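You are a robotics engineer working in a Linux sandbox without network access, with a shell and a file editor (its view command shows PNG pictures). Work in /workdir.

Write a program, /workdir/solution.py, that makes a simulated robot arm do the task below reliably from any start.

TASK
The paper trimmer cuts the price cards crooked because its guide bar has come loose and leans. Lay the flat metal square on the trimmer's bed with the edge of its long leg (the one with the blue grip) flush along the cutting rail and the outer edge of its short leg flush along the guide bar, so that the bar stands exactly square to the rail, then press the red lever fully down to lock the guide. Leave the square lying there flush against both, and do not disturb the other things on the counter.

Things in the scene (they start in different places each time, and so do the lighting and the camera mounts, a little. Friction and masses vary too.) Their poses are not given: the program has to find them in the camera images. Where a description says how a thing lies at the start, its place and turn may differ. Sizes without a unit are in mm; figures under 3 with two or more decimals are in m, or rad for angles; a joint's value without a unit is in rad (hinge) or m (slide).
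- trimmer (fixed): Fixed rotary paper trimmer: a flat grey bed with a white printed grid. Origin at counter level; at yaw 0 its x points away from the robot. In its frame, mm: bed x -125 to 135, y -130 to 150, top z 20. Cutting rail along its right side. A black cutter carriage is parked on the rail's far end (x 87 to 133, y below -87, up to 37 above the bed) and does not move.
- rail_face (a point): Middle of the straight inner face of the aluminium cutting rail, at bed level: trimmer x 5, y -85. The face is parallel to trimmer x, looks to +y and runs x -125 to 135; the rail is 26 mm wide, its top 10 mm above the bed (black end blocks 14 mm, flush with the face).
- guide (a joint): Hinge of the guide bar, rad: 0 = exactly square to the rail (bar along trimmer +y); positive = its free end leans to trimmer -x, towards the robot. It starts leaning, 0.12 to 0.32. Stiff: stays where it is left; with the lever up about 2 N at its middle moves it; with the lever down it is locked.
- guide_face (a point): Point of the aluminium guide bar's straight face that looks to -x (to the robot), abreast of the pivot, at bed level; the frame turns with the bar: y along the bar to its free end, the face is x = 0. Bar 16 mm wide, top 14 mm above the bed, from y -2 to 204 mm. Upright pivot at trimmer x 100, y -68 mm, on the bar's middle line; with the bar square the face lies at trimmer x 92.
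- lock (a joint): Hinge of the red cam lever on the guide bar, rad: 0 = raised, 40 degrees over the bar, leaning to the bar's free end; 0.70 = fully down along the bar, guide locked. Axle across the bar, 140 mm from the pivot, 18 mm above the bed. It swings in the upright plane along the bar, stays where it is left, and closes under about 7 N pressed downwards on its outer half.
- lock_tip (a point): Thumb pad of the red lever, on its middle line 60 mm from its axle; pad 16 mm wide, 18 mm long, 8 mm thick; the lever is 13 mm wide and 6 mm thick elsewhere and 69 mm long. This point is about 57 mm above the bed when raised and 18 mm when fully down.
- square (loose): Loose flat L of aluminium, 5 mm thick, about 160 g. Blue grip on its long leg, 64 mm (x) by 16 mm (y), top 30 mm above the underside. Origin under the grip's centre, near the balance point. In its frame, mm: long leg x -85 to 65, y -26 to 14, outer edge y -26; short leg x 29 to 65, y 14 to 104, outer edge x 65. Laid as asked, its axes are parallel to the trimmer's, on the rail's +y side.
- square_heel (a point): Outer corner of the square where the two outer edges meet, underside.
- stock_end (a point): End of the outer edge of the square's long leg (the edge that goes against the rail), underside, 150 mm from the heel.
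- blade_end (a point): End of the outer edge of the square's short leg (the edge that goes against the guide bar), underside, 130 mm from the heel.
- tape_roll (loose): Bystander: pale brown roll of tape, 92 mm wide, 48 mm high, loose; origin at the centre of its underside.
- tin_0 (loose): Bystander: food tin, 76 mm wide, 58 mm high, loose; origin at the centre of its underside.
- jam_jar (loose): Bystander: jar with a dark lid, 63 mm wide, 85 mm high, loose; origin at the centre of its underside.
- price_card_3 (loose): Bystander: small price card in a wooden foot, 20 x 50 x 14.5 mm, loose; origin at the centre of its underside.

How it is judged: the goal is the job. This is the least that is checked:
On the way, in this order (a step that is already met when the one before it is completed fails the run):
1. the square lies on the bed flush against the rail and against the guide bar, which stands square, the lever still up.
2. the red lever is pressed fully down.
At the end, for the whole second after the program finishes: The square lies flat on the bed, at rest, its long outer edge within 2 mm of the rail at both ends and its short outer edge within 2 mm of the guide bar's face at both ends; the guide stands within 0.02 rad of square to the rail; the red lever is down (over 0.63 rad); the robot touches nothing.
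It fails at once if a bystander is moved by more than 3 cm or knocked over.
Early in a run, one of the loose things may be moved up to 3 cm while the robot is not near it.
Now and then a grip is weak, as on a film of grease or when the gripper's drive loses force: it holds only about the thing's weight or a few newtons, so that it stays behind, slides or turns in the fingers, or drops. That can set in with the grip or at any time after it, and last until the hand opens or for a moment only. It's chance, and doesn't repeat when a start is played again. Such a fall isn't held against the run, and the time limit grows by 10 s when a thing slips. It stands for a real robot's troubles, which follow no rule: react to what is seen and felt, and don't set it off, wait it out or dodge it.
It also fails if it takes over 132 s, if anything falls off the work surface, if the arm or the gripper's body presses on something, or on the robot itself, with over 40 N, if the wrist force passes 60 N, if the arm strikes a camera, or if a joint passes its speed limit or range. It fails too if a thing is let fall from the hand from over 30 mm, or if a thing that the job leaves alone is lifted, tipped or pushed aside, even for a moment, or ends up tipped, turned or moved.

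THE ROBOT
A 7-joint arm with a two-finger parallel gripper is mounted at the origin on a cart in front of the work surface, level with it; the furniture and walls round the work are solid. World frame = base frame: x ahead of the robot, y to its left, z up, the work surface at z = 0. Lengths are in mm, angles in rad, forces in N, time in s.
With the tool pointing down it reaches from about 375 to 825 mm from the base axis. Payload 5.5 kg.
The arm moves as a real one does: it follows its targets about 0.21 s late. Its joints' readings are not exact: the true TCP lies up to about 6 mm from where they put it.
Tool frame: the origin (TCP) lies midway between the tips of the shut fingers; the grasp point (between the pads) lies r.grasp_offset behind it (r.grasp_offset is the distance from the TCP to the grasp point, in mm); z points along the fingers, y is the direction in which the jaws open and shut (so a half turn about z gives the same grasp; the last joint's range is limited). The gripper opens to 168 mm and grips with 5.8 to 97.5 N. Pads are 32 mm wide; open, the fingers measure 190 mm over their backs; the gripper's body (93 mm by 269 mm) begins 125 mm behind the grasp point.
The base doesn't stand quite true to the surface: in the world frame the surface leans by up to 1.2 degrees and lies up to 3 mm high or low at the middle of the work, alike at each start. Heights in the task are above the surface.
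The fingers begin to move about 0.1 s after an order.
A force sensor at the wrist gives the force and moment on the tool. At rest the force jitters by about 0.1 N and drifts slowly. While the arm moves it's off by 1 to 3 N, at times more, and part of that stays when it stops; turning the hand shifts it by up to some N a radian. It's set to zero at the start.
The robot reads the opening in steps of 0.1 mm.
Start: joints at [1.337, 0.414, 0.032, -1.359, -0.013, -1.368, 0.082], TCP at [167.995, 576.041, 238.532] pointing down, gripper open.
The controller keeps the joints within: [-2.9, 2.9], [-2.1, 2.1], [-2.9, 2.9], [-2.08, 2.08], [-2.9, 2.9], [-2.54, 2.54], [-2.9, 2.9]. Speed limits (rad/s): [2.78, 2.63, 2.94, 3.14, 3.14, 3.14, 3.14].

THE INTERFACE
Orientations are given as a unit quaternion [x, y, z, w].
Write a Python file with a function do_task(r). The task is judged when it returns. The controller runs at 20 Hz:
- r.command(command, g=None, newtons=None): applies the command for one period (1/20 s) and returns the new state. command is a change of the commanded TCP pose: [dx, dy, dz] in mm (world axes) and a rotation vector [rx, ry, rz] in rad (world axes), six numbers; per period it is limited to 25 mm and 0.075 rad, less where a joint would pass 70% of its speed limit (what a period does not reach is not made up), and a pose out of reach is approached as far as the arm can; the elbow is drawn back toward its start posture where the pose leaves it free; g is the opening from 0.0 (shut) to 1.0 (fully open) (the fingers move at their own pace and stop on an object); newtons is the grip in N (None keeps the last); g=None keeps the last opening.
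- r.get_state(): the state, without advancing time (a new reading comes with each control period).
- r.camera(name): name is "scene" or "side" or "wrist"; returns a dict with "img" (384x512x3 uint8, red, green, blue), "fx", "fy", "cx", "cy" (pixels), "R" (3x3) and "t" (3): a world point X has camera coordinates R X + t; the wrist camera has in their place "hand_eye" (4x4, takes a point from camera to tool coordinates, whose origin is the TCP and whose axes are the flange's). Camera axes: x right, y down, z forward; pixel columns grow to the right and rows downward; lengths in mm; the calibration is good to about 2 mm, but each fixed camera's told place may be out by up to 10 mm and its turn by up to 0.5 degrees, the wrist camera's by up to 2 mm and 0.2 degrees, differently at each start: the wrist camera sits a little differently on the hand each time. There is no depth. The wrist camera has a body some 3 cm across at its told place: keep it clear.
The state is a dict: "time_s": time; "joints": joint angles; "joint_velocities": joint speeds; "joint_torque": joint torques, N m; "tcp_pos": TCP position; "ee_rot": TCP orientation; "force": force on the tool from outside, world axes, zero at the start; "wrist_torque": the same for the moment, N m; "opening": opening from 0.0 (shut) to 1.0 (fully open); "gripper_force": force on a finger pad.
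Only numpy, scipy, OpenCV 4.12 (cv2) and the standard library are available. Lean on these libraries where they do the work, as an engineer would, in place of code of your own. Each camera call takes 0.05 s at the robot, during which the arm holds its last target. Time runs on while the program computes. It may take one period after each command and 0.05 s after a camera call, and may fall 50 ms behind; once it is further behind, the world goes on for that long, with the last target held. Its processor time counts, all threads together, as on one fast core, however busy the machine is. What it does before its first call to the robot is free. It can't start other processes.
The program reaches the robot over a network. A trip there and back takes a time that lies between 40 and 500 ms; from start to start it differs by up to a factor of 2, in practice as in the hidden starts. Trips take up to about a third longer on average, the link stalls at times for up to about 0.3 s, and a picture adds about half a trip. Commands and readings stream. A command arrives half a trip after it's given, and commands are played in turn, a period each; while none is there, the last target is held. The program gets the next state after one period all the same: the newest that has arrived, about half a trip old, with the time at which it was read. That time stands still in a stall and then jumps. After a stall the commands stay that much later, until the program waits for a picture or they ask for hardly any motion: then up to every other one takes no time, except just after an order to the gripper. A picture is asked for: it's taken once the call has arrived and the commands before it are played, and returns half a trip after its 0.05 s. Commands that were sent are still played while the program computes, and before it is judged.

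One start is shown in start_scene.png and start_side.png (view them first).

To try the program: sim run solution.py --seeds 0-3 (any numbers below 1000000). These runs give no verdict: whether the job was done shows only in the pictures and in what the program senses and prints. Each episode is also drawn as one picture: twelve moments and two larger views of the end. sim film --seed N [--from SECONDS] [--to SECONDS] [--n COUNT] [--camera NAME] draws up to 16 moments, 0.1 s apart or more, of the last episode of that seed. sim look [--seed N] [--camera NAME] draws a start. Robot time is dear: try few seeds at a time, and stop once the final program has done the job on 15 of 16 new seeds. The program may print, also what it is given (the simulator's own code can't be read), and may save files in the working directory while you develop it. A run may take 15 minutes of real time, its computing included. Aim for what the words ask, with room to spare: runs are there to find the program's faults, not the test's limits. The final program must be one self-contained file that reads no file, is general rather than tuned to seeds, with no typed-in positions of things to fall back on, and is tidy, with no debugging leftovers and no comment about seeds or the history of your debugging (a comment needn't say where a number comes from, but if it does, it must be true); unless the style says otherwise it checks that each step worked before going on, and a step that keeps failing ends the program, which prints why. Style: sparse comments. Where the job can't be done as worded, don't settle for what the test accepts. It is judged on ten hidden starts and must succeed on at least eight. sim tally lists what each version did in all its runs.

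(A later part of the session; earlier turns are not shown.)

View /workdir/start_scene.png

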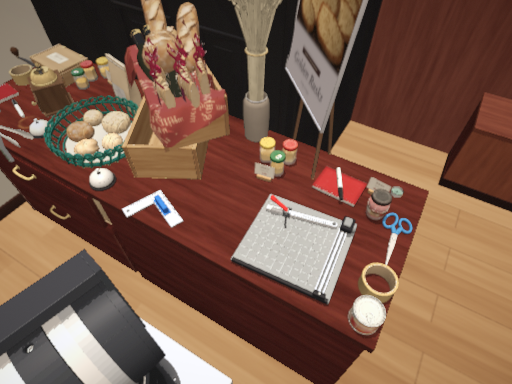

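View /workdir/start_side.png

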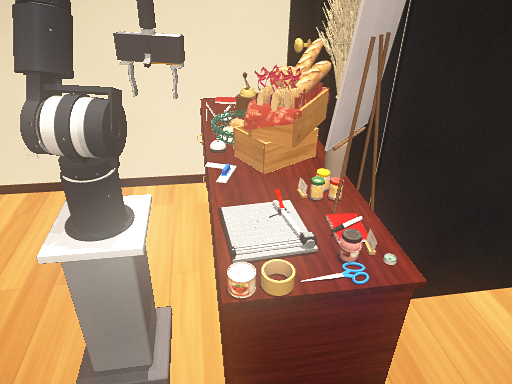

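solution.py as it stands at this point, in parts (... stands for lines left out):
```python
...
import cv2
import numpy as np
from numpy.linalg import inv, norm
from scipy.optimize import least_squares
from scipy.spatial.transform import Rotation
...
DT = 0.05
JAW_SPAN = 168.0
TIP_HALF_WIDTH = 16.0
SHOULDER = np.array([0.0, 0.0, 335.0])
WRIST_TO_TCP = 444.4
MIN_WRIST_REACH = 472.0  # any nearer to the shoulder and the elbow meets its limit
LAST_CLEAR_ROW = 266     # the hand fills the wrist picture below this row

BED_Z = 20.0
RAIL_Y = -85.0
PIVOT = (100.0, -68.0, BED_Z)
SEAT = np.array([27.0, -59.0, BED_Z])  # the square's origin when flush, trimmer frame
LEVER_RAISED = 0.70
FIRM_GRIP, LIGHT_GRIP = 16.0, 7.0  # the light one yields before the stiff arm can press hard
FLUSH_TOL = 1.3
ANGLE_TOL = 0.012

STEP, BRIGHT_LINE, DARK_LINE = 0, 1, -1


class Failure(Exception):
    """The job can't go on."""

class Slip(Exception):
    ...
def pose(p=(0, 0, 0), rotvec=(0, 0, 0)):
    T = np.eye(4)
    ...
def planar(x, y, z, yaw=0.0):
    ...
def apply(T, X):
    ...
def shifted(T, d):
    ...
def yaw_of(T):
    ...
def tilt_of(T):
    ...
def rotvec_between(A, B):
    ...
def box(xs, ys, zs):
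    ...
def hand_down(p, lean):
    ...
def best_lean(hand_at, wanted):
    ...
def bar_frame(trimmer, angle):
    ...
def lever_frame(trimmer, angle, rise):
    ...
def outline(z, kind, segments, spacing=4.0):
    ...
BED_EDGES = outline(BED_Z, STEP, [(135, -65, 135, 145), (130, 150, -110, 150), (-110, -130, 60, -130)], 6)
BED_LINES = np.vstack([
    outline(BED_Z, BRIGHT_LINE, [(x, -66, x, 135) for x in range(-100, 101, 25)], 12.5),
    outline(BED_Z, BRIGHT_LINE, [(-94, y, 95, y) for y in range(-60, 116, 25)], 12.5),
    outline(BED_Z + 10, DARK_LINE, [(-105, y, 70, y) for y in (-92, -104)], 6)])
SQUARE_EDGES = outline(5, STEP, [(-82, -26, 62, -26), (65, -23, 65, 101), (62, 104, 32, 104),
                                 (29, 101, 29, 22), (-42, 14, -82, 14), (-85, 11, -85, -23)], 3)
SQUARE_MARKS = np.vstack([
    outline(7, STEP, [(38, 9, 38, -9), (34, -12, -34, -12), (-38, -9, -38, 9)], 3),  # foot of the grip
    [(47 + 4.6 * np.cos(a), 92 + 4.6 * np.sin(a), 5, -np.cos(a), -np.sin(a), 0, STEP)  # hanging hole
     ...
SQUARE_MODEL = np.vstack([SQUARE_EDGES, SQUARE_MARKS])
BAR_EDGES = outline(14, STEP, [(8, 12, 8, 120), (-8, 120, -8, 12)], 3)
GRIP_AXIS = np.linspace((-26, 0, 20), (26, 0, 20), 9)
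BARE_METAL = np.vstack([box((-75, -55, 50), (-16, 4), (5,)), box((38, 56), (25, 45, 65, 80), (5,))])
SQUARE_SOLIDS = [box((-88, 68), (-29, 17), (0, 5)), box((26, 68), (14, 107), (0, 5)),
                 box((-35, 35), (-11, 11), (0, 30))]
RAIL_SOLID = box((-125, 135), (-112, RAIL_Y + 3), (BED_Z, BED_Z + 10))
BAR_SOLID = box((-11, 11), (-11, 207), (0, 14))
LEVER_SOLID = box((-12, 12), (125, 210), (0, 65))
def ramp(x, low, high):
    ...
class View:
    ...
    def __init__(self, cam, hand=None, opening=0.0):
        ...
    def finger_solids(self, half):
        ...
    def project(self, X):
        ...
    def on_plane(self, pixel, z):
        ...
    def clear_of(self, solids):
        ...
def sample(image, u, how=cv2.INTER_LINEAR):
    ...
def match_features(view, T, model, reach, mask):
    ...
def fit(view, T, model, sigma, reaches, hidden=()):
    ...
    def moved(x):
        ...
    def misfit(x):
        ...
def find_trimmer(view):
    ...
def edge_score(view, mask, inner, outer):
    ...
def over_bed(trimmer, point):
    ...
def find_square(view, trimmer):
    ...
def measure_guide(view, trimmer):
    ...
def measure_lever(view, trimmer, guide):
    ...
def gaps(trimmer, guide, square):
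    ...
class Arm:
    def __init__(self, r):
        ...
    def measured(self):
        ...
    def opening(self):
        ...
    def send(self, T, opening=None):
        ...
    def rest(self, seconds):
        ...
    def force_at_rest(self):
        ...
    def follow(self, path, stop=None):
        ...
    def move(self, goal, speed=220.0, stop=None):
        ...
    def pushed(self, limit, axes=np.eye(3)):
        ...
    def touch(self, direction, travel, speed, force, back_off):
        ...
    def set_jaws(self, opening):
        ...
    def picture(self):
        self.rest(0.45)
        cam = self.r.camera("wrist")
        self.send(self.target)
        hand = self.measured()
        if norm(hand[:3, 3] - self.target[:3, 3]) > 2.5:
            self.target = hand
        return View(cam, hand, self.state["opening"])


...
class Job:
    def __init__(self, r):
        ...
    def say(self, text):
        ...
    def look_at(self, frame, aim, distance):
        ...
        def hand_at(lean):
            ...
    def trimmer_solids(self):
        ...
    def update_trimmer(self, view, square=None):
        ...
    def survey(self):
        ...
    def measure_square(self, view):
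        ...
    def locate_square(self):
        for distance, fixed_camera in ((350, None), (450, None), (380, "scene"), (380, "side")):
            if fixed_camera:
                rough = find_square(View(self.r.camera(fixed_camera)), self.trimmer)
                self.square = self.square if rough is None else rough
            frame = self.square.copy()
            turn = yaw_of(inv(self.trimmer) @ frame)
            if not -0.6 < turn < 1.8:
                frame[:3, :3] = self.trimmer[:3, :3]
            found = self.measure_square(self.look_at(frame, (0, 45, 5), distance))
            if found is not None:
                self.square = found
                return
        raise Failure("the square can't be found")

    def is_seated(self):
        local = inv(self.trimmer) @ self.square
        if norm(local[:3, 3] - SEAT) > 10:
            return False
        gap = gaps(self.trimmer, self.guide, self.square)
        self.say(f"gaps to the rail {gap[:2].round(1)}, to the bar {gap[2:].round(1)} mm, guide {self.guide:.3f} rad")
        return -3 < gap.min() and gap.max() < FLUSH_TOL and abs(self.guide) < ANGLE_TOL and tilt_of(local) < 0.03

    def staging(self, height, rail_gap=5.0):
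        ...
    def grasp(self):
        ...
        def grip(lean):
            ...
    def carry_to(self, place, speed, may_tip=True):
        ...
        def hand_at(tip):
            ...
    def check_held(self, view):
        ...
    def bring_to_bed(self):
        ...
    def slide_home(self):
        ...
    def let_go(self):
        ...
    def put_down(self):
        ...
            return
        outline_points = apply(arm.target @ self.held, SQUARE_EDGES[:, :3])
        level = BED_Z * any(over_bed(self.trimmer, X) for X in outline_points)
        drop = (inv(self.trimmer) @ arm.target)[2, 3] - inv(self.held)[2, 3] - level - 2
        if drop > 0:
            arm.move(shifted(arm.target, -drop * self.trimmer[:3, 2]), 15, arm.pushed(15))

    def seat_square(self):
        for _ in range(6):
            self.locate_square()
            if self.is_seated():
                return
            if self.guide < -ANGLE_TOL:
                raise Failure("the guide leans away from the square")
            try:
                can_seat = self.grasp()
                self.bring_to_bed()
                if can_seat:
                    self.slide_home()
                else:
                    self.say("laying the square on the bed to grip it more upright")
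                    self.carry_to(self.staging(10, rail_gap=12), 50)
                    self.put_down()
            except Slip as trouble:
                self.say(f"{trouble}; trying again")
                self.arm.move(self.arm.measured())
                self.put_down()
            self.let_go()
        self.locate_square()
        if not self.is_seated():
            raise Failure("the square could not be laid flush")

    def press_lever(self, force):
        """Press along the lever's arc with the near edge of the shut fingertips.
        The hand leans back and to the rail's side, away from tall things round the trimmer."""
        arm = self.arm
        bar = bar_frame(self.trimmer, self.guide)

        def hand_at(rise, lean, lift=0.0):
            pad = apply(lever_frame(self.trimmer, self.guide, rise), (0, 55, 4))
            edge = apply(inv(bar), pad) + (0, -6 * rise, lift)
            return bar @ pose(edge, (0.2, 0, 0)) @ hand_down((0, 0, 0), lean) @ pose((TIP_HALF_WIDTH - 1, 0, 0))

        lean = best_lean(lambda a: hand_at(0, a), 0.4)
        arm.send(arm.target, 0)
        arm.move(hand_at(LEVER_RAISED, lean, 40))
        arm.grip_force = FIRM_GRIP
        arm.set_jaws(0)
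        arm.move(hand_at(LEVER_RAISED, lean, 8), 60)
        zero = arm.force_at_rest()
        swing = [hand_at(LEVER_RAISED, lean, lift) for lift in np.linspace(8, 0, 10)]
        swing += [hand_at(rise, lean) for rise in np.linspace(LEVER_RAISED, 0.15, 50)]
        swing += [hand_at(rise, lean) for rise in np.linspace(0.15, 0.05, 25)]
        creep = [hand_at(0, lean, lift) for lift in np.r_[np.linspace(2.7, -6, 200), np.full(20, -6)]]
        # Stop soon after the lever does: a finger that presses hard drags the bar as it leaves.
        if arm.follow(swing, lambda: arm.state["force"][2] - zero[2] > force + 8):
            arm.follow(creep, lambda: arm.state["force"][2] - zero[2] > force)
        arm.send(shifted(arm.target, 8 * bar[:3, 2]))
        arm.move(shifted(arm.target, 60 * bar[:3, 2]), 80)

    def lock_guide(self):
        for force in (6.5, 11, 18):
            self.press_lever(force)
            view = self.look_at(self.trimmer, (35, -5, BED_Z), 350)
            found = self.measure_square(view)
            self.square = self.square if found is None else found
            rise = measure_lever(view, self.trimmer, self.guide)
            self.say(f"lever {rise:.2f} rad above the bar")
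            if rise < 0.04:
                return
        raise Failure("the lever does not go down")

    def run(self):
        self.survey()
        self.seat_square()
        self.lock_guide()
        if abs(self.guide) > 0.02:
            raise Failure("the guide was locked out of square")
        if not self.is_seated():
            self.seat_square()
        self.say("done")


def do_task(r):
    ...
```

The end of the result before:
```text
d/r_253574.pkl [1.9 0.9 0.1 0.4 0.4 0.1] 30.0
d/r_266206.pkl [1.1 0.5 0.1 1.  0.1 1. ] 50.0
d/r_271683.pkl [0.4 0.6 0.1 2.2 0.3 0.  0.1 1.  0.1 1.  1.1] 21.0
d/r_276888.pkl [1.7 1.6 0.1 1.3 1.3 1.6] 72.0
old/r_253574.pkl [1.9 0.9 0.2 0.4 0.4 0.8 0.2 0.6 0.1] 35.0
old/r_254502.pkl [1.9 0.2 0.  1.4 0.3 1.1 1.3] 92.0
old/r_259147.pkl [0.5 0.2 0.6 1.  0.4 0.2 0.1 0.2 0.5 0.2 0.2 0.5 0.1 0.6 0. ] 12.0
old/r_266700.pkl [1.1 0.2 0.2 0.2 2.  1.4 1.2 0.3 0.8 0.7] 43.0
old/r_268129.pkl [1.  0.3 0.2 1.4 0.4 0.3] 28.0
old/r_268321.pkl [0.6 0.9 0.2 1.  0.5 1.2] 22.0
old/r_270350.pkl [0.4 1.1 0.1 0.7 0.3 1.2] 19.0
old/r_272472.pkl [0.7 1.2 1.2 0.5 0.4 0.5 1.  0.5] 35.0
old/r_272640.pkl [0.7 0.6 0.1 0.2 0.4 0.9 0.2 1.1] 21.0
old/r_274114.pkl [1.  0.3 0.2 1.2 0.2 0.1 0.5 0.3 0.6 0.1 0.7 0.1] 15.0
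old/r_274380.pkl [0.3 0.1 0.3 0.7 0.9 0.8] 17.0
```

```bash
cd /workdir; python3 - <<'E'
s=open('solution.py').read()
def rep(a,b):
    global s
    assert s.count(a)==1,(a,s.count(a)); s=s.replace(a,b)
def between(a,b,new):
    global s
    i=s.index(a);j=s.index(b,i);s=s[:i]+new+s[j:]
rep("self.target[:3, 3]) > 2.5:\n","self.target[:3, 3]) > 6:  # more than friction explains: a move was cut short\n")
rep("FLUSH_TOL = 1.3\nANGLE_TOL = 0.012\n","")
rep("""            found = self.measure_square(self.look_at(frame, (0, 45, 5), distance))
            if found is not None:
                self.square = found
                return
""","""            view = self.look_at(frame, (0, 45, 5), distance)
            found = self.measure_square(view)
            if found is not None:
                self.square = found
                return view
""")
rep("def is_seated(self):","def is_seated(self, gap_limit, angle_limit):")
rep("gap.max() < FLUSH_TOL and abs(self.guide) < ANGLE_TOL","gap.max() < gap_limit and abs(self.guide) < angle_limit")
between("    def seat_square","    def press_lever",'''    def handle_square(self):
        """One go at the square, from gripping it to letting go."""
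        try:
            can_seat = self.grasp()
            self.bring_to_bed()
            if can_seat:
                self.slide_home()
            else:
                self.say("laying the square on the bed to grip it more upright")
                self.carry_to(self.staging(10, rail_gap=12), 50)
                self.put_down()
        except Slip as trouble:
            self.say(f"{trouble}; letting go to try again")
            self.arm.move(self.arm.measured())
            self.put_down()
        self.let_go()

    def seat_square(self, tries, gap_limit, angle_limit):
        while not self.is_seated(gap_limit, angle_limit):
            if self.guide < -angle_limit:
                raise Failure("the guide leans away from the square, which can't pull it back")
            if tries == 0:
                raise Failure("the square could not be laid flush")
            tries -= 1
            self.handle_square()
            self.locate_square()

''')
between("            view = self.look_at(self.trimmer, (35","            self.say(f\"lever",'''            view = self.locate_square()
            rise = measure_lever(view, self.trimmer, self.guide)
''')
rep("rise < 0.04","rise < 0.015")
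between("        self.seat_square()\n        self.lock","        self.say(\"done",'''        self.locate_square()
        self.seat_square(tries=6, gap_limit=1.3, angle_limit=0.012)
        self.lock_guide()
        if abs(self.guide) > 0.018:
            raise Failure(f"the guide was locked {self.guide:.3f} rad out of square")
        self.seat_square(tries=2, gap_limit=1.7, angle_limit=0.018)
''')
open('solution.py','w').write(s)
E
cat solution.py; awk 'length>120' solution.py
```

```bash
cd /workdir; sim run solution.py --seeds 200-203
```

```text
"""Square the trimmer's guide bar with the metal square, then lock it. Units: mm, rad, N, s."""
import cv2
import numpy as np
from numpy.linalg import inv, norm
from scipy.optimize import least_squares
from scipy.spatial.transform import Rotation

cv2.setNumThreads(1)

DT = 0.05
JAW_SPAN = 168.0
TIP_HALF_WIDTH = 16.0
SHOULDER = np.array([0.0, 0.0, 335.0])
WRIST_TO_TCP = 444.4
MIN_WRIST_REACH = 472.0  # any nearer to the shoulder and the elbow meets its limit
LAST_CLEAR_ROW = 266     # the hand fills the wrist picture below this row

BED_Z = 20.0
RAIL_Y = -85.0
PIVOT = (100.0, -68.0, BED_Z)
SEAT = np.array([27.0, -59.0, BED_Z])  # the square's origin when flush, trimmer frame
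LEVER_RAISED = 0.70
FIRM_GRIP, LIGHT_GRIP = 16.0, 7.0  # the light one yields before the stiff arm can press hard

STEP, BRIGHT_LINE, DARK_LINE = 0, 1, -1


class Failure(Exception):
    """The job can't go on."""


class Slip(Exception):
    """The square is not in the hand as it should be."""


# ---------------------------------------------------------------- geometry

def pose(p=(0, 0, 0), rotvec=(0, 0, 0)):
    T = np.eye(4)
    T[:3, :3] = Rotation.from_rotvec(rotvec).as_matrix()
    T[:3, 3] = p
    return T


def planar(x, y, z, yaw=0.0):
    return pose((x, y, z), (0, 0, yaw))


def apply(T, X):
    return np.asarray(X, float) @ T[:3, :3].T + T[:3, 3]


def shifted(T, d):
    return pose(d) @ T


def yaw_of(T):
    return np.arctan2(T[1, 0], T[0, 0])


def tilt_of(T):
    return np.arccos(np.clip(T[2, 2], -1, 1))


def rotvec_between(A, B):
    return Rotation.from_matrix(B[:3, :3] @ A[:3, :3].T).as_rotvec()


def box(xs, ys, zs):
    return np.array([(x, y, z) for x in xs for y in ys for z in zs], float)


def hand_down(p, lean):
    """Tool pointing down at p, jaws along y, its top leaning towards -x."""
    return pose(p, (0, -lean, 0)) @ pose(rotvec=(np.pi, 0, 0))


def best_lean(hand_at, wanted):
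    """The largest lean, up to the wanted one, at which hand_at(lean) is within reach."""
    for lean in np.arange(wanted, wanted - 0.75, -0.01):
        if norm(apply(hand_at(lean), (0, 0, -WRIST_TO_TCP)) - SHOULDER) > MIN_WRIST_REACH:
            return lean
    raise Failure("a needed pose is too near the base")


def bar_frame(trimmer, angle):
    return trimmer @ planar(*PIVOT, angle)


def lever_frame(trimmer, angle, rise):
    return bar_frame(trimmer, angle) @ pose((0, 140, 18), (rise, 0, 0))


# ---------------------------------------------------------------- models

def outline(z, kind, segments, spacing=4.0):
    """Rows of (point, outward normal, kind) along anticlockwise segments at height z."""
    rows = []
    for x0, y0, x1, y1 in segments:
        length = np.hypot(x1 - x0, y1 - y0)
        for x, y in np.linspace((x0, y0), (x1, y1), int(length / spacing) + 1):
            rows.append((x, y, z, (y1 - y0) / length, (x0 - x1) / length, 0, kind))
    return np.array(rows)


BED_EDGES = outline(BED_Z, STEP, [(135, -65, 135, 145), (130, 150, -110, 150), (-110, -130, 60, -130)], 6)
BED_LINES = np.vstack([
    outline(BED_Z, BRIGHT_LINE, [(x, -66, x, 135) for x in range(-100, 101, 25)], 12.5),
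    outline(BED_Z, BRIGHT_LINE, [(-94, y, 95, y) for y in range(-60, 116, 25)], 12.5),
    outline(BED_Z + 10, DARK_LINE, [(-105, y, 70, y) for y in (-92, -104)], 6)])
SQUARE_EDGES = outline(5, STEP, [(-82, -26, 62, -26), (65, -23, 65, 101), (62, 104, 32, 104),
                                 (29, 101, 29, 22), (-42, 14, -82, 14), (-85, 11, -85, -23)], 3)
SQUARE_MARKS = np.vstack([
    outline(7, STEP, [(38, 9, 38, -9), (34, -12, -34, -12), (-38, -9, -38, 9)], 3),  # foot of the grip
    [(47 + 4.6 * np.cos(a), 92 + 4.6 * np.sin(a), 5, -np.cos(a), -np.sin(a), 0, STEP)  # hanging hole
     for a in np.arange(16) * np.pi / 8]])
SQUARE_MODEL = np.vstack([SQUARE_EDGES, SQUARE_MARKS])
BAR_EDGES = outline(14, STEP, [(8, 12, 8, 120), (-8, 120, -8, 12)], 3)
GRIP_AXIS = np.linspace((-26, 0, 20), (26, 0, 20), 9)
BARE_METAL = np.vstack([box((-75, -55, 50), (-16, 4), (5,)), box((38, 56), (25, 45, 65, 80), (5,))])
SQUARE_SOLIDS = [box((-88, 68), (-29, 17), (0, 5)), box((26, 68), (14, 107), (0, 5)),
                 box((-35, 35), (-11, 11), (0, 30))]
RAIL_SOLID = box((-125, 135), (-112, RAIL_Y + 3), (BED_Z, BED_Z + 10))
BAR_SOLID = box((-11, 11), (-11, 207), (0, 14))
LEVER_SOLID = box((-12, 12), (125, 210), (0, 65))


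# ---------------------------------------------------------------- vision

def ramp(x, low, high):
    return np.clip((x - low) / (high - low), 0, 1)


class View:
    """One picture with its projection; hand is the TCP pose for the wrist camera."""

    def __init__(self, cam, hand=None, opening=0.0):
        K = np.array([[cam["fx"], 0, cam["cx"]], [0, cam["fy"], cam["cy"]], [0, 0, 1]])
        self.hand = hand
        self.P = K @ (np.c_[cam["R"], cam["t"]] if hand is None else inv(hand @ cam["hand_eye"])[:3])
        self.rgb = cam["img"].astype(np.float32)
        red, green, blue = cv2.split(self.rgb)
        self.grey = 255 * (green / 255) ** 2.2  # in linear light, blur does not shift an edge
        self.log_grey = np.log(cv2.GaussianBlur(green, (0, 0), 0.8) + 10)
        self.blue = ramp((blue - red) / (blue + 20), 0.18, 0.33) * ramp((blue - green) / (blue + 20), 0.04, 0.12)
        self.red = ramp((red - np.maximum(green, blue)) / (red + 60), 0.25, 0.4)
        self.pale = ramp(np.minimum(green, blue) / (red + 1), 0.6, 0.75) * ramp(green, 45, 80)
        self.clear = np.zeros(green.shape, np.uint8)
        self.clear[4:-4 if hand is None else LAST_CLEAR_ROW, 4:-4] = 1
        if hand is not None:
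            self.clear = self.clear_of(self.finger_solids(opening * JAW_SPAN / 2))

    def finger_solids(self, half):
        return [apply(self.hand, np.vstack([box((-19, 19), (s * (half - 3), s * (half + back)), (z,))
                                            for z, back in part]))
                for s in (-1, 1) for part in (((1, 12), (-45, 17)), ((-45, 17), (-125, 36)))]

    def project(self, X):
        u = apply(self.P, X)
        return u[..., :2] / u[..., 2:]

    def on_plane(self, pixel, z):
        q = np.linalg.solve(self.P @ [[1, 0, 0], [0, 1, 0], [0, 0, z], [0, 0, 1]], [*pixel, 1])
        return q[:2] / q[2]

    def clear_of(self, solids):
        mask = self.clear.copy()
        for X in solids:
            cv2.fillConvexPoly(mask, cv2.convexHull(np.round(self.project(X)).astype(np.int32)), 0)
        return mask


def sample(image, u, how=cv2.INTER_LINEAR):
    """Image values at the pixels u, an (n, m, 2) array."""
    return cv2.remap(image, u.astype(np.float32), None, how)


def match_features(view, T, model, reach, mask):
    """Look along each feature's normal; return the rows found, their pixels and normals."""
    X, N, kind = model[:, :3], model[:, 3:6], model[:, 6:]
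    u = view.project(apply(T, X))
    along = view.project(apply(T, X + np.cross((0, 0, 1), N))) - u
    along /= norm(along, axis=1, keepdims=True)
    normal = along[:, ::-1] * (-1, 1)
    offsets = np.arange(-reach - 2.5, reach + 2.6, 0.25)
    rays = u[:, None] + offsets[:, None] * normal[:, None]
    profile = sum(sample(view.grey, rays + k * along[:, None], cv2.INTER_CUBIC) for k in (-1.5, 0, 1.5)) / 3
    inner, middle, outer = profile[:, :-20], profile[:, 10:-10], profile[:, 20:]
    response = np.where(kind == STEP, profile[:, 6:-14] - profile[:, 14:-6], kind * (middle - (inner + outer) / 2))
    contrast = np.where(kind == STEP, inner - outer, np.minimum(kind * (middle - inner), kind * (middle - outer)))
    response = response / (profile.mean(1, keepdims=True) + 3)
    peak = np.where(contrast > 0.07 * (middle + 3), response, -1).argmax(1)
    rows = np.arange(len(peak))
    i = np.clip(peak, 1, response.shape[1] - 2)
    a, b, c = (response[rows, i + k] for k in (-1, 0, 1))
    visible = sample(mask, u[:, None], cv2.INTER_NEAREST)[:, 0] > 0
    found = visible & (i == peak) & (b > 0.07) & (b >= np.maximum(a, c))
    shift = offsets[10 + i] + 0.125 * (a - c) / np.minimum(a - 2 * b + c, -1e-9)
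    return found, u + shift[:, None] * normal, normal, visible


def fit(view, T, model, sigma, reaches, hidden=()):
    """Refine the pose T; sigma is how far it may be out, per axis of its own frame (0 = fixed).
    Returns the pose, the number of features that agree and their share of those in view."""
    sigma = np.array(sigma, float)
    free = np.flatnonzero(sigma)
    mask = view.clear_of(hidden)

    def moved(x):
        d = np.zeros(6)
        d[free] = x[1:] * sigma[free]
        return T @ pose(d[:3], d[3:])

    def misfit(x):
        # x[0] widens all step edges alike, for glare and bevels
        error = view.project(apply(moved(x), model[found, :3])) - pixels[found]
        return (error * normals[found]).sum(1) + 0.5 * x[0] * (model[found, 6] == STEP)

    x = np.zeros(1 + len(free))
    for reach in reaches:
        found, pixels, normals, visible = match_features(view, moved(x), model, reach, mask)
        if found.sum() < 10:
            return T, 0, 0.0
        scale = reach / 5
        x = x + least_squares(lambda d: np.r_[scale * np.arctan(misfit(x + d) / scale), x + d], 0 * x, max_nfev=20).x
    agree = int((np.abs(misfit(x)) < 0.7).sum())
    return moved(x), agree, agree / visible.sum()


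def find_trimmer(view):
    """Rough pose of the trimmer: the best place for a pale rectangle of its size."""
    cell, origin, half = 4.0, np.array([200.0, -600.0]), 58
    grid = [[cell, 0, origin[0]], [0, cell, origin[1]], [0, 0, BED_Z], [0, 0, 1]]
    pale = cv2.warpPerspective(view.pale, view.P @ grid, (190, 300), flags=cv2.WARP_INVERSE_MAP | cv2.INTER_LINEAR)
    best = (0.5, None)
    for yaw in np.arange(-0.75, 0.76, 0.03):
        corners = apply(planar(0, 0, 0, yaw), box((-125, 135), (-130, 150), (0,)))[[0, 1, 3, 2], :2]
        inside = np.zeros((2 * half + 1, 2 * half + 1), np.float32)
        cv2.fillConvexPoly(inside, np.round((corners / cell + half) * 16).astype(np.int32), 1, shift=4)
        ring = cv2.dilate(inside, np.ones((7, 7))) - inside
        response = cv2.filter2D(pale, -1, inside / inside.sum() - ring / ring.sum(), borderType=cv2.BORDER_CONSTANT)
        _, score, _, at = cv2.minMaxLoc(response)
        if score > best[0]:
            best = (score, planar(*(origin + cell * np.array(at)), 0, yaw))
    return best[1]


def edge_score(view, mask, inner, outer):
    """How well each row of world points inside and outside an outline fits a bright shape."""
    a, b = view.project(inner), view.project(outer)
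    contrast = np.clip(sample(view.log_grey, a) - sample(view.log_grey, b), -0.1, 0.25) / 0.25
    return (contrast * sample(mask, a, cv2.INTER_NEAREST) * sample(mask, b, cv2.INTER_NEAREST)).mean(1)


def over_bed(trimmer, point):
    x, y, _ = apply(inv(trimmer), point)
    return -125 < x < 135 and -130 < y < 150


def find_square(view, trimmer):
    """Rough pose of the square: its outline is tried round each blue patch."""
    _, _, stats, centres = cv2.connectedComponentsWithStats((view.blue > 0.5) * view.clear)
    edges = SQUARE_EDGES[::3]
    shifts = box(range(-6, 7, 3), range(-6, 7, 3), (0,))[:, None]
    mask = view.clear_of([apply(trimmer, RAIL_SOLID)])
    best = (0.75, None)
    for k in 1 + np.flatnonzero(stats[1:, cv2.CC_STAT_AREA] > 40):
        level = trimmer[2, 3]
        if over_bed(trimmer, (*view.on_plane(centres[k], level + 25), level)):
            level += BED_Z
        base = pose((*view.on_plane(centres[k], level + 16), level))
        base[:3, :3] = trimmer[:3, :3]
        for yaw in np.arange(-np.pi, np.pi, 0.05):
            T = base @ planar(0, 0, 0, yaw)
            blue = sample(view.blue, view.project(apply(T, GRIP_AXIS + shifts))).mean(1)
            metal = sample(view.pale, view.project(apply(T, BARE_METAL + shifts))).mean(1)
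            if blue.max() < 0.5 or metal.max() < 0.65:
                continue
            sides = [apply(T, edges[:, :3] + s * edges[:, 3:6] + shifts) for s in (-3, 3)]
            score = blue / 2 + edge_score(view, mask, *sides)
            if score.max() > best[0]:
                best = (score.max(), T @ pose(shifts[score.argmax(), 0]))
    return best[1]


def measure_guide(view, trimmer):
    """Angle of the guide bar, or None."""
    angles = np.arange(-0.15, 0.45, 0.005)
    sides = [np.array([apply(bar_frame(trimmer, a), BAR_EDGES[:, :3] + s * BAR_EDGES[:, 3:6]) for a in angles])
             for s in (-2, 2)]
    lever = np.linspace((0, 15, 3), (0, 60, 3), 10)
    red = np.max([sample(view.red, view.project([apply(lever_frame(trimmer, a, rise), lever) for a in angles])).mean(1)
                  for rise in (0, LEVER_RAISED)], axis=0)
    start = angles[(edge_score(view, view.clear, *sides) + red / 2).argmax()]
    bar, agree, _ = fit(view, bar_frame(trimmer, start), BAR_EDGES, (1, 0, 0, 0, 0, 0.05), (3, 2))
    return yaw_of(inv(trimmer) @ bar) if agree >= 20 else None


def measure_lever(view, trimmer, guide):
    """How far the red lever stands above the bar, from where its red end is seen."""
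    rises = np.arange(-0.05, 0.8, 0.01)
    inner, outer = ([apply(lever_frame(trimmer, guide, rise), box((-4, 0, 4), ys, (4,))) for rise in rises]
                    for ys in ((65, 67), (71, 73)))
    redness = view.rgb[..., 0] - view.rgb[..., 1]
    score = sample(redness, view.project(inner)).mean(1) - sample(redness, view.project(outer)).mean(1)
    return rises[score.argmax()]


def gaps(trimmer, guide, square):
    """Gaps at the ends of the long edge to the rail and of the short edge to the bar."""
    stock, heel, blade = apply(square, [(-85, -26, 0), (65, -26, 0), (65, 104, 0)])
    return np.r_[apply(inv(trimmer), [stock, heel])[:, 1] - RAIL_Y,
                 -8 - apply(inv(bar_frame(trimmer, guide)), [heel, blade])[:, 0]]


# ---------------------------------------------------------------- arm

class Arm:
    def __init__(self, r):
        self.r = r
        self.state = r.get_state()
        self.target = self.measured()
        self.grip_force = LIGHT_GRIP

    def measured(self):
        return pose(self.state["tcp_pos"], Rotation.from_quat(self.state["ee_rot"]).as_rotvec())

    def opening(self):
        return self.state["opening"] * JAW_SPAN

    def send(self, T, opening=None):
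        change = np.r_[T[:3, 3] - self.target[:3, 3], rotvec_between(self.target, T)]
        self.state = self.r.command(change, None if opening is None else opening / JAW_SPAN, self.grip_force)
        self.target = T

    def rest(self, seconds):
        for _ in range(round(seconds / DT)):
            self.send(self.target)

    def force_at_rest(self):
        self.rest(1.1)
        readings = []
        for _ in range(4):
            self.send(self.target)
            readings.append(self.state["force"])
        return np.mean(readings, axis=0)

    def follow(self, path, stop=None):
        """Play the poses in turn; returns False if stop() ended it early."""
        for T in path:
            self.send(T)
            if stop is not None and stop():
< truncated lines 353-374 >
... np.r_[np.arange(0, travel, speed * DT), np.full(20, travel)]
        if self.follow((shifted(start, d * direction) for d in depths),
                       lambda: (zero - self.state["force"]) @ direction > force):
            return False
        self.send(shifted(start, ((self.state["tcp_pos"] - start[:3, 3]) @ direction - back_off) * direction))
        return True

    def set_jaws(self, opening):
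        self.send(self.target, opening)
        readings = []
        for _ in range(60):
            self.send(self.target)
            readings.append(self.opening())
            if abs(readings[-1] - opening) < 1 or (len(readings) > 20 and np.ptp(readings[-8:]) < 0.3):
                break

    def picture(self):
        self.rest(0.45)
        cam = self.r.camera("wrist")
        self.send(self.target)
        hand = self.measured()
        if norm(hand[:3, 3] - self.target[:3, 3]) > 6:  # more than friction explains: a move was cut short
            self.target = hand
        return View(cam, hand, self.state["opening"])


# ---------------------------------------------------------------- the job

class Job:
    def __init__(self, r):
        self.r = r
        self.arm = Arm(r)
        self.trimmer = None
        self.guide = None
        self.square = None
        self.held = None       # pose of the square in the tool frame
        self.jaw_middle = 0.0  # tool y of the jaws' middle, as the wrist camera sees it
        self.setback = 12.0    # how far behind the grip's centre the fingers take it

    def say(self, text):
        print(f"{self.arm.state['time_s']:5.1f} s  {text}")

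    def look_at(self, frame, aim, distance):
        """Take a wrist picture, hand open, with the aim (given in the frame) in its clear part."""
        level = planar(*apply(frame, aim), yaw_of(frame))

        def hand_at(lean):
            return level @ hand_down((0, 0, 0), lean) @ pose((0.06 * distance - 76, -13, 238 - distance))

        self.arm.send(self.arm.target, 125)
        self.arm.move(hand_at(best_lean(hand_at, 0.1)), 260)
        return self.arm.picture()

    def trimmer_solids(self):
        bar = bar_frame(self.trimmer, self.guide)
        return [apply(self.trimmer, RAIL_SOLID), apply(bar, BAR_SOLID), apply(bar, LEVER_SOLID)]

    def update_trimmer(self, view, square=None):
        """Refit the trimmer and its guide from near by, which cancels the arm's own errors."""
        hidden = self.trimmer_solids()[1:] + ([] if square is None else [apply(square, X) for X in SQUARE_SOLIDS])
        T, _, _ = fit(view, self.trimmer, np.vstack([BED_EDGES, BED_LINES]), (4, 4, 2, 0, 0, 0.004), (6, 3), hidden)
        T, agree, _ = fit(view, T, BED_LINES, (2, 2, 2, 0.002, 0.002, 0.004), (2, 1.5), hidden)
        if agree >= 40:
            self.trimmer = T
        guide = measure_guide(view, self.trimmer)
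        if guide is not None:
            self.guide = guide
        return agree >= 40 and guide is not None

    def survey(self):
        for name in ("scene", "side", "scene"):
            view = View(self.r.camera(name))
            self.trimmer = find_trimmer(view)
            self.square = None if self.trimmer is None else find_square(view, self.trimmer)
            if self.square is not None:
                break
        else:
            raise Failure("the fixed cameras do not show both the trimmer and the square")
        for distance in (420, 450, 390):
            view = self.look_at(self.trimmer, (15, 10, BED_Z), distance)
            rough = find_trimmer(view)
            T, _, _ = fit(view, self.trimmer if rough is None else rough, BED_EDGES, (20, 20, 5, 0, 0, 0.1), (12, 6, 3))
            T, agree, share = fit(view, T, BED_LINES, (5, 5, 5, 0.02, 0.02, 0.02), (5, 3, 1.5))
            self.guide = measure_guide(view, T)
            if agree >= 100 and self.guide is not None:
                self.trimmer = T
                self.say(f"trimmer found, guide at {self.guide:.3f} rad")
                return
        raise Failure("the wrist camera can't make out the trimmer")

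    def measure_square(self, view):
        """Pose of the loose square in a wrist picture, or None."""
        rough = find_square(view, self.trimmer)
        if rough is None:
            return None
        on_bed = over_bed(self.trimmer, rough[:3, 3])
        hidden = []
        if on_bed:
            self.update_trimmer(view, rough)
            hidden = self.trimmer_solids()
        local = inv(self.trimmer) @ rough
        level = self.trimmer @ planar(*local[:2, 3], BED_Z * on_bed, yaw_of(local))
        flat, agree, share = fit(view, level, SQUARE_MODEL, (8, 8, 0 if on_bed else 2, 0, 0, 0.1), (6, 3, 2), hidden)
        if share < 0.8:
            # It may have fallen half on to the bed, the rail or the bar.
            tilted, more, better = fit(view, rough, SQUARE_MODEL, (8, 8, 10, 0.15, 0.15, 0.1), (9, 6, 3, 2))
            local = inv(self.trimmer) @ tilted
            if more > 1.2 * agree and tilt_of(local) > 0.05 and local[2, 3] > BED_Z * on_bed - 2:
                flat, agree, share = tilted, more, better
        return flat if agree >= 35 and share > 0.5 else None

    def locate_square(self):
        for distance, fixed_camera in ((350, None), (450, None), (380, "scene"), (380, "side")):
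            if fixed_camera:
                rough = find_square(View(self.r.camera(fixed_camera)), self.trimmer)
                self.square = self.square if rough is None else rough
            frame = self.square.copy()
            turn = yaw_of(inv(self.trimmer) @ frame)
            if not -0.6 < turn < 1.8:
                frame[:3, :3] = self.trimmer[:3, :3]
            view = self.look_at(frame, (0, 45, 5), distance)
            found = self.measure_square(view)
            if found is not None:
                self.square = found
                return view
        raise Failure("the square can't be found")

    def is_seated(self, gap_limit, angle_limit):
        local = inv(self.trimmer) @ self.square
        if norm(local[:3, 3] - SEAT) > 10:
            return False
        gap = gaps(self.trimmer, self.guide, self.square)
        self.say(f"gaps to the rail {gap[:2].round(1)}, to the bar {gap[2:].round(1)} mm, guide {self.guide:.3f} rad")
        return -3 < gap.min() and gap.max() < gap_limit and abs(self.guide) < angle_limit and tilt_of(local) < 0.03

    def staging(self, height, rail_gap=5.0):
        """Where the square is laid before it is slid home: just clear of the rail and the bar."""
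        return self.trimmer @ pose(SEAT + (-9 - 120 * np.tan(max(self.guide, 0)), rail_gap, height))

    def grasp(self):
        """Grip the square with the hand leaning back, away from tall things behind it.
        Returns whether the arm can also slide the square home with this grip."""
        arm = self.arm

        def grip(lean):
            return hand_down((-self.setback, self.jaw_middle, 11 + TIP_HALF_WIDTH * abs(np.sin(lean))), lean)

        lean, seating_lean = (best_lean(lambda a: place @ grip(a), 0.45) for place in (self.square, self.staging(0)))
        if lean < seating_lean + 0.06 or over_bed(self.trimmer, self.square[:3, 3]):
            lean = min(lean, seating_lean)
        goal = self.square @ grip(lean)
        arm.grip_force = LIGHT_GRIP
        arm.send(arm.target, 40)
        arm.move(shifted(goal, (0, 0, 45)), 150)
        arm.rest(0.3)
        if not arm.move(goal, 30, arm.pushed(10)):
            self.setback = min(self.setback + 6, 24)
            raise Slip("the hand met something on the way down")
        arm.set_jaws(0)
        if abs(arm.opening() - 16) > 3:
            raise Slip("the fingers did not close on the grip")
        self.held = inv(arm.measured()) @ self.square
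        self.held[1, 3] = self.jaw_middle
        return lean <= seating_lean

    def carry_to(self, place, speed, may_tip=True):
        """Bring the held square over a place, tipped nose down if the reach calls for that."""
        def hand_at(tip):
            return shifted(place @ inv(self.held) @ pose(rotvec=(0, tip, 0)), (0, 0, 75 * abs(tip)))

        arm = self.arm
        bumped = arm.pushed(20)
        goal = hand_at(best_lean(hand_at, 0) if may_tip else 0)
        if not arm.move(goal, speed, lambda: bumped() or arm.opening() < 10):
            raise Slip("the square was lost or bumped on the way")
        arm.grip_force = FIRM_GRIP

    def check_held(self, view):
        expected = view.hand @ self.held
        seen, agree, share = fit(view, expected, SQUARE_MODEL, (3, 2, 2, 0, 0, 0.01), (4, 3, 2),
                                 self.trimmer_solids())
        slip = (inv(expected) @ seen)[:3, 3]
        if agree < 35 or share < 0.5 or self.arm.opening() < 10 or norm(slip) > 5:
            raise Slip("the square has slipped in the fingers")
        if self.arm.state["gripper_force"] < 0.4 * FIRM_GRIP:
            raise Slip("the fingers have lost their force")
        self.held = inv(view.hand) @ seen
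        self.jaw_middle = self.held[1, 3]

    def bring_to_bed(self):
        local = inv(self.trimmer) @ self.square
        x, y, _ = local[:3, 3]
        if norm(local[:3, 3] - SEAT) < 70 and y < -35 and abs(yaw_of(local)) < 0.15 and tilt_of(local) < 0.03:
            return
        height = BED_Z + 25
        self.carry_to(self.trimmer @ planar(x, y, height, yaw_of(local)), 60)
        self.check_held(self.arm.picture())
        lane = min(14 - 204 * np.sin(self.guide), 0)  # passes the lever on the robot's side
        self.carry_to(self.trimmer @ planar(lane, min(y, 130), height), 130)
        self.carry_to(self.trimmer @ planar(lane, SEAT[1] + 10, height), 130)

    def slide_home(self):
        arm = self.arm
        self.carry_to(self.staging(6), 50, may_tip=False)
        view = arm.picture()
        self.check_held(view)
        self.update_trimmer(view, view.hand @ self.held)
        ahead, left, _ = self.trimmer[:3, :3].T
        arm.move(self.staging(2.0, rail_gap=3.0) @ inv(self.held))
        to_go = SEAT[0] - apply(inv(self.trimmer), (arm.target @ self.held)[:3, 3])[0]
        if not arm.move(shifted(arm.target, (to_go - 3) * ahead), 16, arm.pushed(15, ahead)):
            raise Slip("the square jammed on its way to the bar")
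        # The bar gives way until the square meets its pivot; it then lies along the short leg.
        if not arm.touch(ahead, 8, speed=1.4, force=5.0, back_off=0.4):
            raise Slip("the bar's pivot was not felt")
        if not arm.touch(-left, 6, speed=1.4, force=3.5, back_off=0.1):
            raise Slip("the rail was not felt")
        arm.rest(0.3)

    def let_go(self):
        arm = self.arm
        if self.held is not None:
            self.square = arm.target @ self.held
        self.held = None
        arm.set_jaws(36)
        arm.move(shifted(arm.target, (0, 0, 60)))

    def put_down(self):
        """Lower the square in a light grip, so that it can swivel flat as it lands."""
        arm = self.arm
        arm.grip_force = LIGHT_GRIP
        arm.rest(1.0)
        if self.held is None or arm.opening() < 10:
            return
        outline_points = apply(arm.target @ self.held, SQUARE_EDGES[:, :3])
        level = BED_Z * any(over_bed(self.trimmer, X) for X in outline_points)
        drop = (inv(self.trimmer) @ arm.target)[2, 3] - inv(self.held)[2, 3] - level - 2
        if drop > 0:
            arm.move(shifted(arm.target, -drop * self.trimmer[:3, 2]), 15, arm.pushed(15))

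    def handle_square(self):
        """One go at the square, from gripping it to letting go."""
        try:
            can_seat = self.grasp()
            self.bring_to_bed()
            if can_seat:
                self.slide_home()
            else:
                self.say("laying the square on the bed to grip it more upright")
                self.carry_to(self.staging(10, rail_gap=12), 50)
                self.put_down()
        except Slip as trouble:
            self.say(f"{trouble}; letting go to try again")
            self.arm.move(self.arm.measured())
            self.put_down()
        self.let_go()

    def seat_square(self, tries, gap_limit, angle_limit):
        while not self.is_seated(gap_limit, angle_limit):
            if self.guide < -angle_limit:
                raise Failure("the guide leans away from the square, which can't pull it back")
            if tries == 0:
                raise Failure("the square could not be laid flush")
            tries -= 1
            self.handle_square()
            self.locate_square()

    def press_lever(self, force):
        """Press along the lever's arc with the near edge of the shut fingertips.
        The hand leans back and to the rail's side, away from tall things round the trimmer."""
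        arm = self.arm
        bar = bar_frame(self.trimmer, self.guide)

        def hand_at(rise, lean, lift=0.0):
            pad = apply(lever_frame(self.trimmer, self.guide, rise), (0, 55, 4))
            edge = apply(inv(bar), pad) + (0, -6 * rise, lift)
            return bar @ pose(edge, (0.2, 0, 0)) @ hand_down((0, 0, 0), lean) @ pose((TIP_HALF_WIDTH - 1, 0, 0))

        lean = best_lean(lambda a: hand_at(0, a), 0.4)
        arm.send(arm.target, 0)
        arm.move(hand_at(LEVER_RAISED, lean, 40))
        arm.grip_force = FIRM_GRIP
        arm.set_jaws(0)
        arm.move(hand_at(LEVER_RAISED, lean, 8), 60)
        zero = arm.force_at_rest()
        swing = [hand_at(LEVER_RAISED, lean, lift) for lift in np.linspace(8, 0, 10)]
        swing += [hand_at(rise, lean) for rise in np.linspace(LEVER_RAISED, 0.15, 50)]
        swing += [hand_at(rise, lean) for rise in np.linspace(0.15, 0.05, 25)]
        creep = [hand_at(0, lean, lift) for lift in np.r_[np.linspace(2.7, -6, 200), np.full(20, -6)]]
        # Stop soon after the lever does: a finger that presses hard drags the bar as it leaves.
        if arm.follow(swing, lambda: arm.state["force"][2] - zero[2] > force + 8):
            arm.follow(creep, lambda: arm.state["force"][2] - zero[2] > force)
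        arm.send(shifted(arm.target, 8 * bar[:3, 2]))
        arm.move(shifted(arm.target, 60 * bar[:3, 2]), 80)

    def lock_guide(self):
        for force in (6.5, 11, 18):
            self.press_lever(force)
            view = self.locate_square()
            rise = measure_lever(view, self.trimmer, self.guide)
            self.say(f"lever {rise:.2f} rad above the bar")
            if rise < 0.015:
                return
        raise Failure("the lever does not go down")

    def run(self):
        self.survey()
        self.locate_square()
        self.seat_square(tries=6, gap_limit=1.3, angle_limit=0.012)
        self.lock_guide()
        if abs(self.guide) > 0.018:
            raise Failure(f"the guide was locked {self.guide:.3f} rad out of square")
        self.seat_square(tries=2, gap_limit=1.7, angle_limit=0.018)
        self.say("done")


def do_task(r):
    job = Job(r)
    try:
        job.run()
    except Failure as why:
        job.say(f"giving up: {why}")
```

```text
seed 200: ran (63.5 s, 0.24 s of it while the program computed)
  peaks (forces smoothed over 0.04 s; joint_speed as a share of its limit): {'wrist_N': 14.83, 'joint_speed': 0.19}
  printed:
      4.6 s  trimmer found, guide at 0.236 rad
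     16.8 s  laying the square on the bed to grip it more upright
     46.0 s  gaps to the rail [0.1 0.4], to the bar [0.1 0. ] mm, guide 0.003 rad
     61.6 s  lever -0.03 rad above the bar
     61.6 s  gaps to the rail [0.3 0.5], to the bar [-0.2 -0.2] mm, guide 0.001 rad
     61.6 s  done
seed 201: ran (53.11 s, 0.2 s of it while the program computed)
  peaks (forces smoothed over 0.04 s; joint_speed as a share of its limit): {'wrist_N': 15.24, 'joint_speed': 0.27}
  printed:
      5.0 s  trimmer found, guide at 0.257 rad
     35.9 s  gaps to the rail [0.3 0.3], to the bar [-0.2 -0.1] mm, guide -0.001 rad
     51.1 s  lever -0.02 rad above the bar
     51.1 s  gaps to the rail [0.3 0.1], to the bar [-0.2 -0.2] mm, guide -0.001 rad
     51.1 s  done
seed 202: ran (49.82 s, 0.38 s of it while the program computed)
  peaks (forces smoothed over 0.04 s; joint_speed as a share of its limit): {'wrist_N': 13.64, 'joint_speed': 0.27}
  printed:
      5.0 s  trimmer found, guide at 0.182 rad
     33.3 s  gaps to the rail [0.  0.1], to the bar [0.4 0.4] mm, guide 0.001 rad
     48.0 s  lever -0.04 rad above the bar
     48.0 s  gaps to the rail [ 0.1 -0. ], to the bar [ 0.4 -0. ] mm, guide 0.002 rad
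     48.0 s  done
seed 203: ran (63.67 s, 0.27 s of it while the program computed)
  peaks (forces smoothed over 0.04 s; joint_speed as a share of its limit): {'wrist_N': 13.34, 'joint_speed': 0.46}
  printed:
      5.2 s  trimmer found, guide at 0.183 rad
     18.3 s  laying the square on the bed to grip it more upright
     47.4 s  gaps to the rail [0.5 0.3], to the bar [0.7 0.2] mm, guide 0.002 rad
     61.7 s  lever -0.01 rad above the bar
     61.7 s  gaps to the rail [0.5 0.2], to the bar [ 0.5 -0.2] mm, guide 0.003 rad
     61.7 s  done
seed 200 drawn, picture: /workdir/pics/film_24_200.png
seed 201 drawn, picture: /workdir/pics/film_24_201.png
seed 202 drawn, picture: /workdir/pics/film_24_202.png
seed 203 drawn, picture: /workdir/pics/film_24_203.png
4 run
```

```bash
cd /workdir; python3 - <<'E'
s=open('solution.py').read()
def rep(a,b):
    global s
    assert s.count(a)==1,(a,s.count(a)); s=s.replace(a,b)
def between(a,b,new):
    global s
    i=s.index(a);j=s.index(b,i);s=s[:i]+new+s[j:]
between("    def set_jaws","    def picture",'''    def set_jaws(self, opening):
        """Order an opening and wait until the fingers reach it or have stopped on something."""
        self.send(self.target, opening)
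        last, deadline = self.opening(), self.state["time_s"] + 2.0
        while abs(self.opening() - opening) > 1 and self.state["time_s"] < deadline:
            self.send(self.target)
            if abs(self.opening() - last) > 0.4:
                last, deadline = self.opening(), self.state["time_s"] + 0.3

''')
rep('''        hidden = []
        if on_bed:
            self.update_trimmer(view, rough)
            hidden = self.trimmer_solids()
        local = inv(self.trimmer) @ rough
''','''        refitted = on_bed and self.update_trimmer(view, rough)
        hidden = self.trimmer_solids() if on_bed else []
        local = inv(self.trimmer) @ rough
        if norm(local[:3, 3] - SEAT) < 15 and not refitted:
            return None  # gaps are only judged against a rail and bar seen in the same picture
''')
rep('''            T, _, _ = fit(view, self.trimmer if rough is None else rough, BED_EDGES, (20, 20, 5, 0, 0, 0.1), (12, 6, 3))
            T, agree, share = fit''','''            T = self.trimmer if rough is None else rough
            T, _, _ = fit(view, T, BED_EDGES, (20, 20, 5, 0, 0, 0.1), (12, 6, 3))
            T, agree, _ = fit''')
rep('return the rows found, their pixels and normals."""','returns per row: found, pixel, image normal, in view."""')
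rep("""        def hand_at(lean):
            return level @""","""        def hand_at(lean):
            # The camera sits at about (76, 13, -238) in the tool frame.
            return level @""")
rep('''        """Refit the trimmer and its guide from near by, which cancels the arm's own errors."""''','''        """Refit the trimmer and its guide from near by, which cancels the arm's own errors; True if both are seen."""''')
open('solution.py','w').write(s)
E
awk 'length>120' solution.py; sim run solution.py --seeds 300-307 | grep -v drawn
```

```text
seed 300: ran (63.22 s, 0.33 s of it while the program computed)
  peaks (forces smoothed over 0.04 s; joint_speed as a share of its limit): {'wrist_N': 26.75, 'joint_speed': 0.21}
  printed:
      4.8 s  trimmer found, guide at 0.272 rad
     17.4 s  laying the square on the bed to grip it more upright
     47.4 s  gaps to the rail [0.2 0.1], to the bar [0.4 0. ] mm, guide 0.002 rad
     61.4 s  lever -0.03 rad above the bar
     61.4 s  gaps to the rail [-0.1  0.2], to the bar [0.1 0. ] mm, guide 0.003 rad
     61.4 s  done
seed 301: ran (51.69 s, 0.38 s of it while the program computed)
  peaks (forces smoothed over 0.04 s; joint_speed as a share of its limit): {'wrist_N': 14.67, 'joint_speed': 0.29}
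  printed:
      5.1 s  trimmer found, guide at 0.297 rad
     34.2 s  gaps to the rail [-0.4 -0.1], to the bar [0.3 0.2] mm, guide 0.002 rad
     49.9 s  lever -0.03 rad above the bar
     49.9 s  gaps to the rail [-0.3  0. ], to the bar [0.2 0.3] mm, guide 0.002 rad
     49.9 s  done
seed 302: ran (49.38 s, 0.27 s of it while the program computed)
  peaks (forces smoothed over 0.04 s; joint_speed as a share of its limit): {'wrist_N': 13.75, 'joint_speed': 0.25}
  printed:
      4.6 s  trimmer found, guide at 0.161 rad
     32.8 s  gaps to the rail [0.7 0.4], to the bar [-0.1 -0.2] mm, guide -0.001 rad
     47.7 s  lever -0.01 rad above the bar
     47.7 s  gaps to the rail [0.1 0.1], to the bar [ 0.  -0.1] mm, guide 0.001 rad
     47.7 s  done
seed 303: ran (53.41 s, 0.46 s of it while the program computed)
  peaks (forces smoothed over 0.04 s; joint_speed as a share of its limit): {'wrist_N': 14.03, 'joint_speed': 0.26}
  printed:
      5.0 s  trimmer found, guide at 0.285 rad
     35.3 s  gaps to the rail [-0.2  0.2], to the bar [0.  0.3] mm, guide 0.000 rad
     51.6 s  lever -0.02 rad above the bar
     51.6 s  gaps to the rail [0.1 0.2], to the bar [0.1 0.3] mm, guide -0.001 rad
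     51.6 s  done
seed 304: ran (48.69 s, 0.19 s of it while the program computed)
  peaks (forces smoothed over 0.04 s; joint_speed as a share of its limit): {'wrist_N': 14.43, 'joint_speed': 0.25}
  printed:
      4.6 s  trimmer found, guide at 0.163 rad
     31.9 s  gaps to the rail [0.2 0.3], to the bar [ 0.3 -0. ] mm, guide 0.003 rad
     47.0 s  lever -0.03 rad above the bar
     47.0 s  gaps to the rail [-0.2  0.1], to the bar [0.3 0.7] mm, guide -0.001 rad
     47.0 s  done
seed 305: ran (57.58 s, 0.36 s of it while the program computed)
  peaks (forces smoothed over 0.04 s; joint_speed as a share of its limit): {'wrist_N': 13.78, 'joint_speed': 0.25}
  printed:
      4.3 s  trimmer found, guide at 0.136 rad
     13.5 s  the square has slipped in the fingers; letting go to try again
     41.6 s  gaps to the rail [0.4 0.3], to the bar [ 0.5 -0.2] mm, guide 0.004 rad
     56.0 s  lever -0.03 rad above the bar
     56.0 s  gaps to the rail [0.5 0.4], to the bar [ 0.5 -0.1] mm, guide 0.004 rad
     56.0 s  done
seed 306: ran (63.59 s, 0.23 s of it while the program computed)
  peaks (forces smoothed over 0.04 s; joint_speed as a share of its limit): {'wrist_N': 13.09, 'joint_speed': 0.28}
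  printed:
      4.8 s  trimmer found, guide at 0.314 rad
     14.1 s  the square has slipped in the fingers; letting go to try again
     46.8 s  gaps to the rail [0.2 0.4], to the bar [-0.1 -0.2] mm, guide 0.002 rad
     61.9 s  lever -0.04 rad above the bar
     61.9 s  gaps to the rail [0.2 0.2], to the bar [-0.1 -0.3] mm, guide 0.001 rad
     61.9 s  done
seed 307: ran (49.3 s, 0.19 s of it while the program computed)
  peaks (forces smoothed over 0.04 s; joint_speed as a share of its limit): {'wrist_N': 13.17, 'joint_speed': 0.25}
  printed:
      4.9 s  trimmer found, guide at 0.169 rad
     32.4 s  gaps to the rail [-0.1  0.3], to the bar [-0.2  0.1] mm, guide 0.000 rad
     47.6 s  lever -0.03 rad above the bar
     47.6 s  gaps to the rail [-0.1  0.3], to the bar [-0.3 -0.3] mm, guide 0.002 rad
     47.6 s  done
8 run
```

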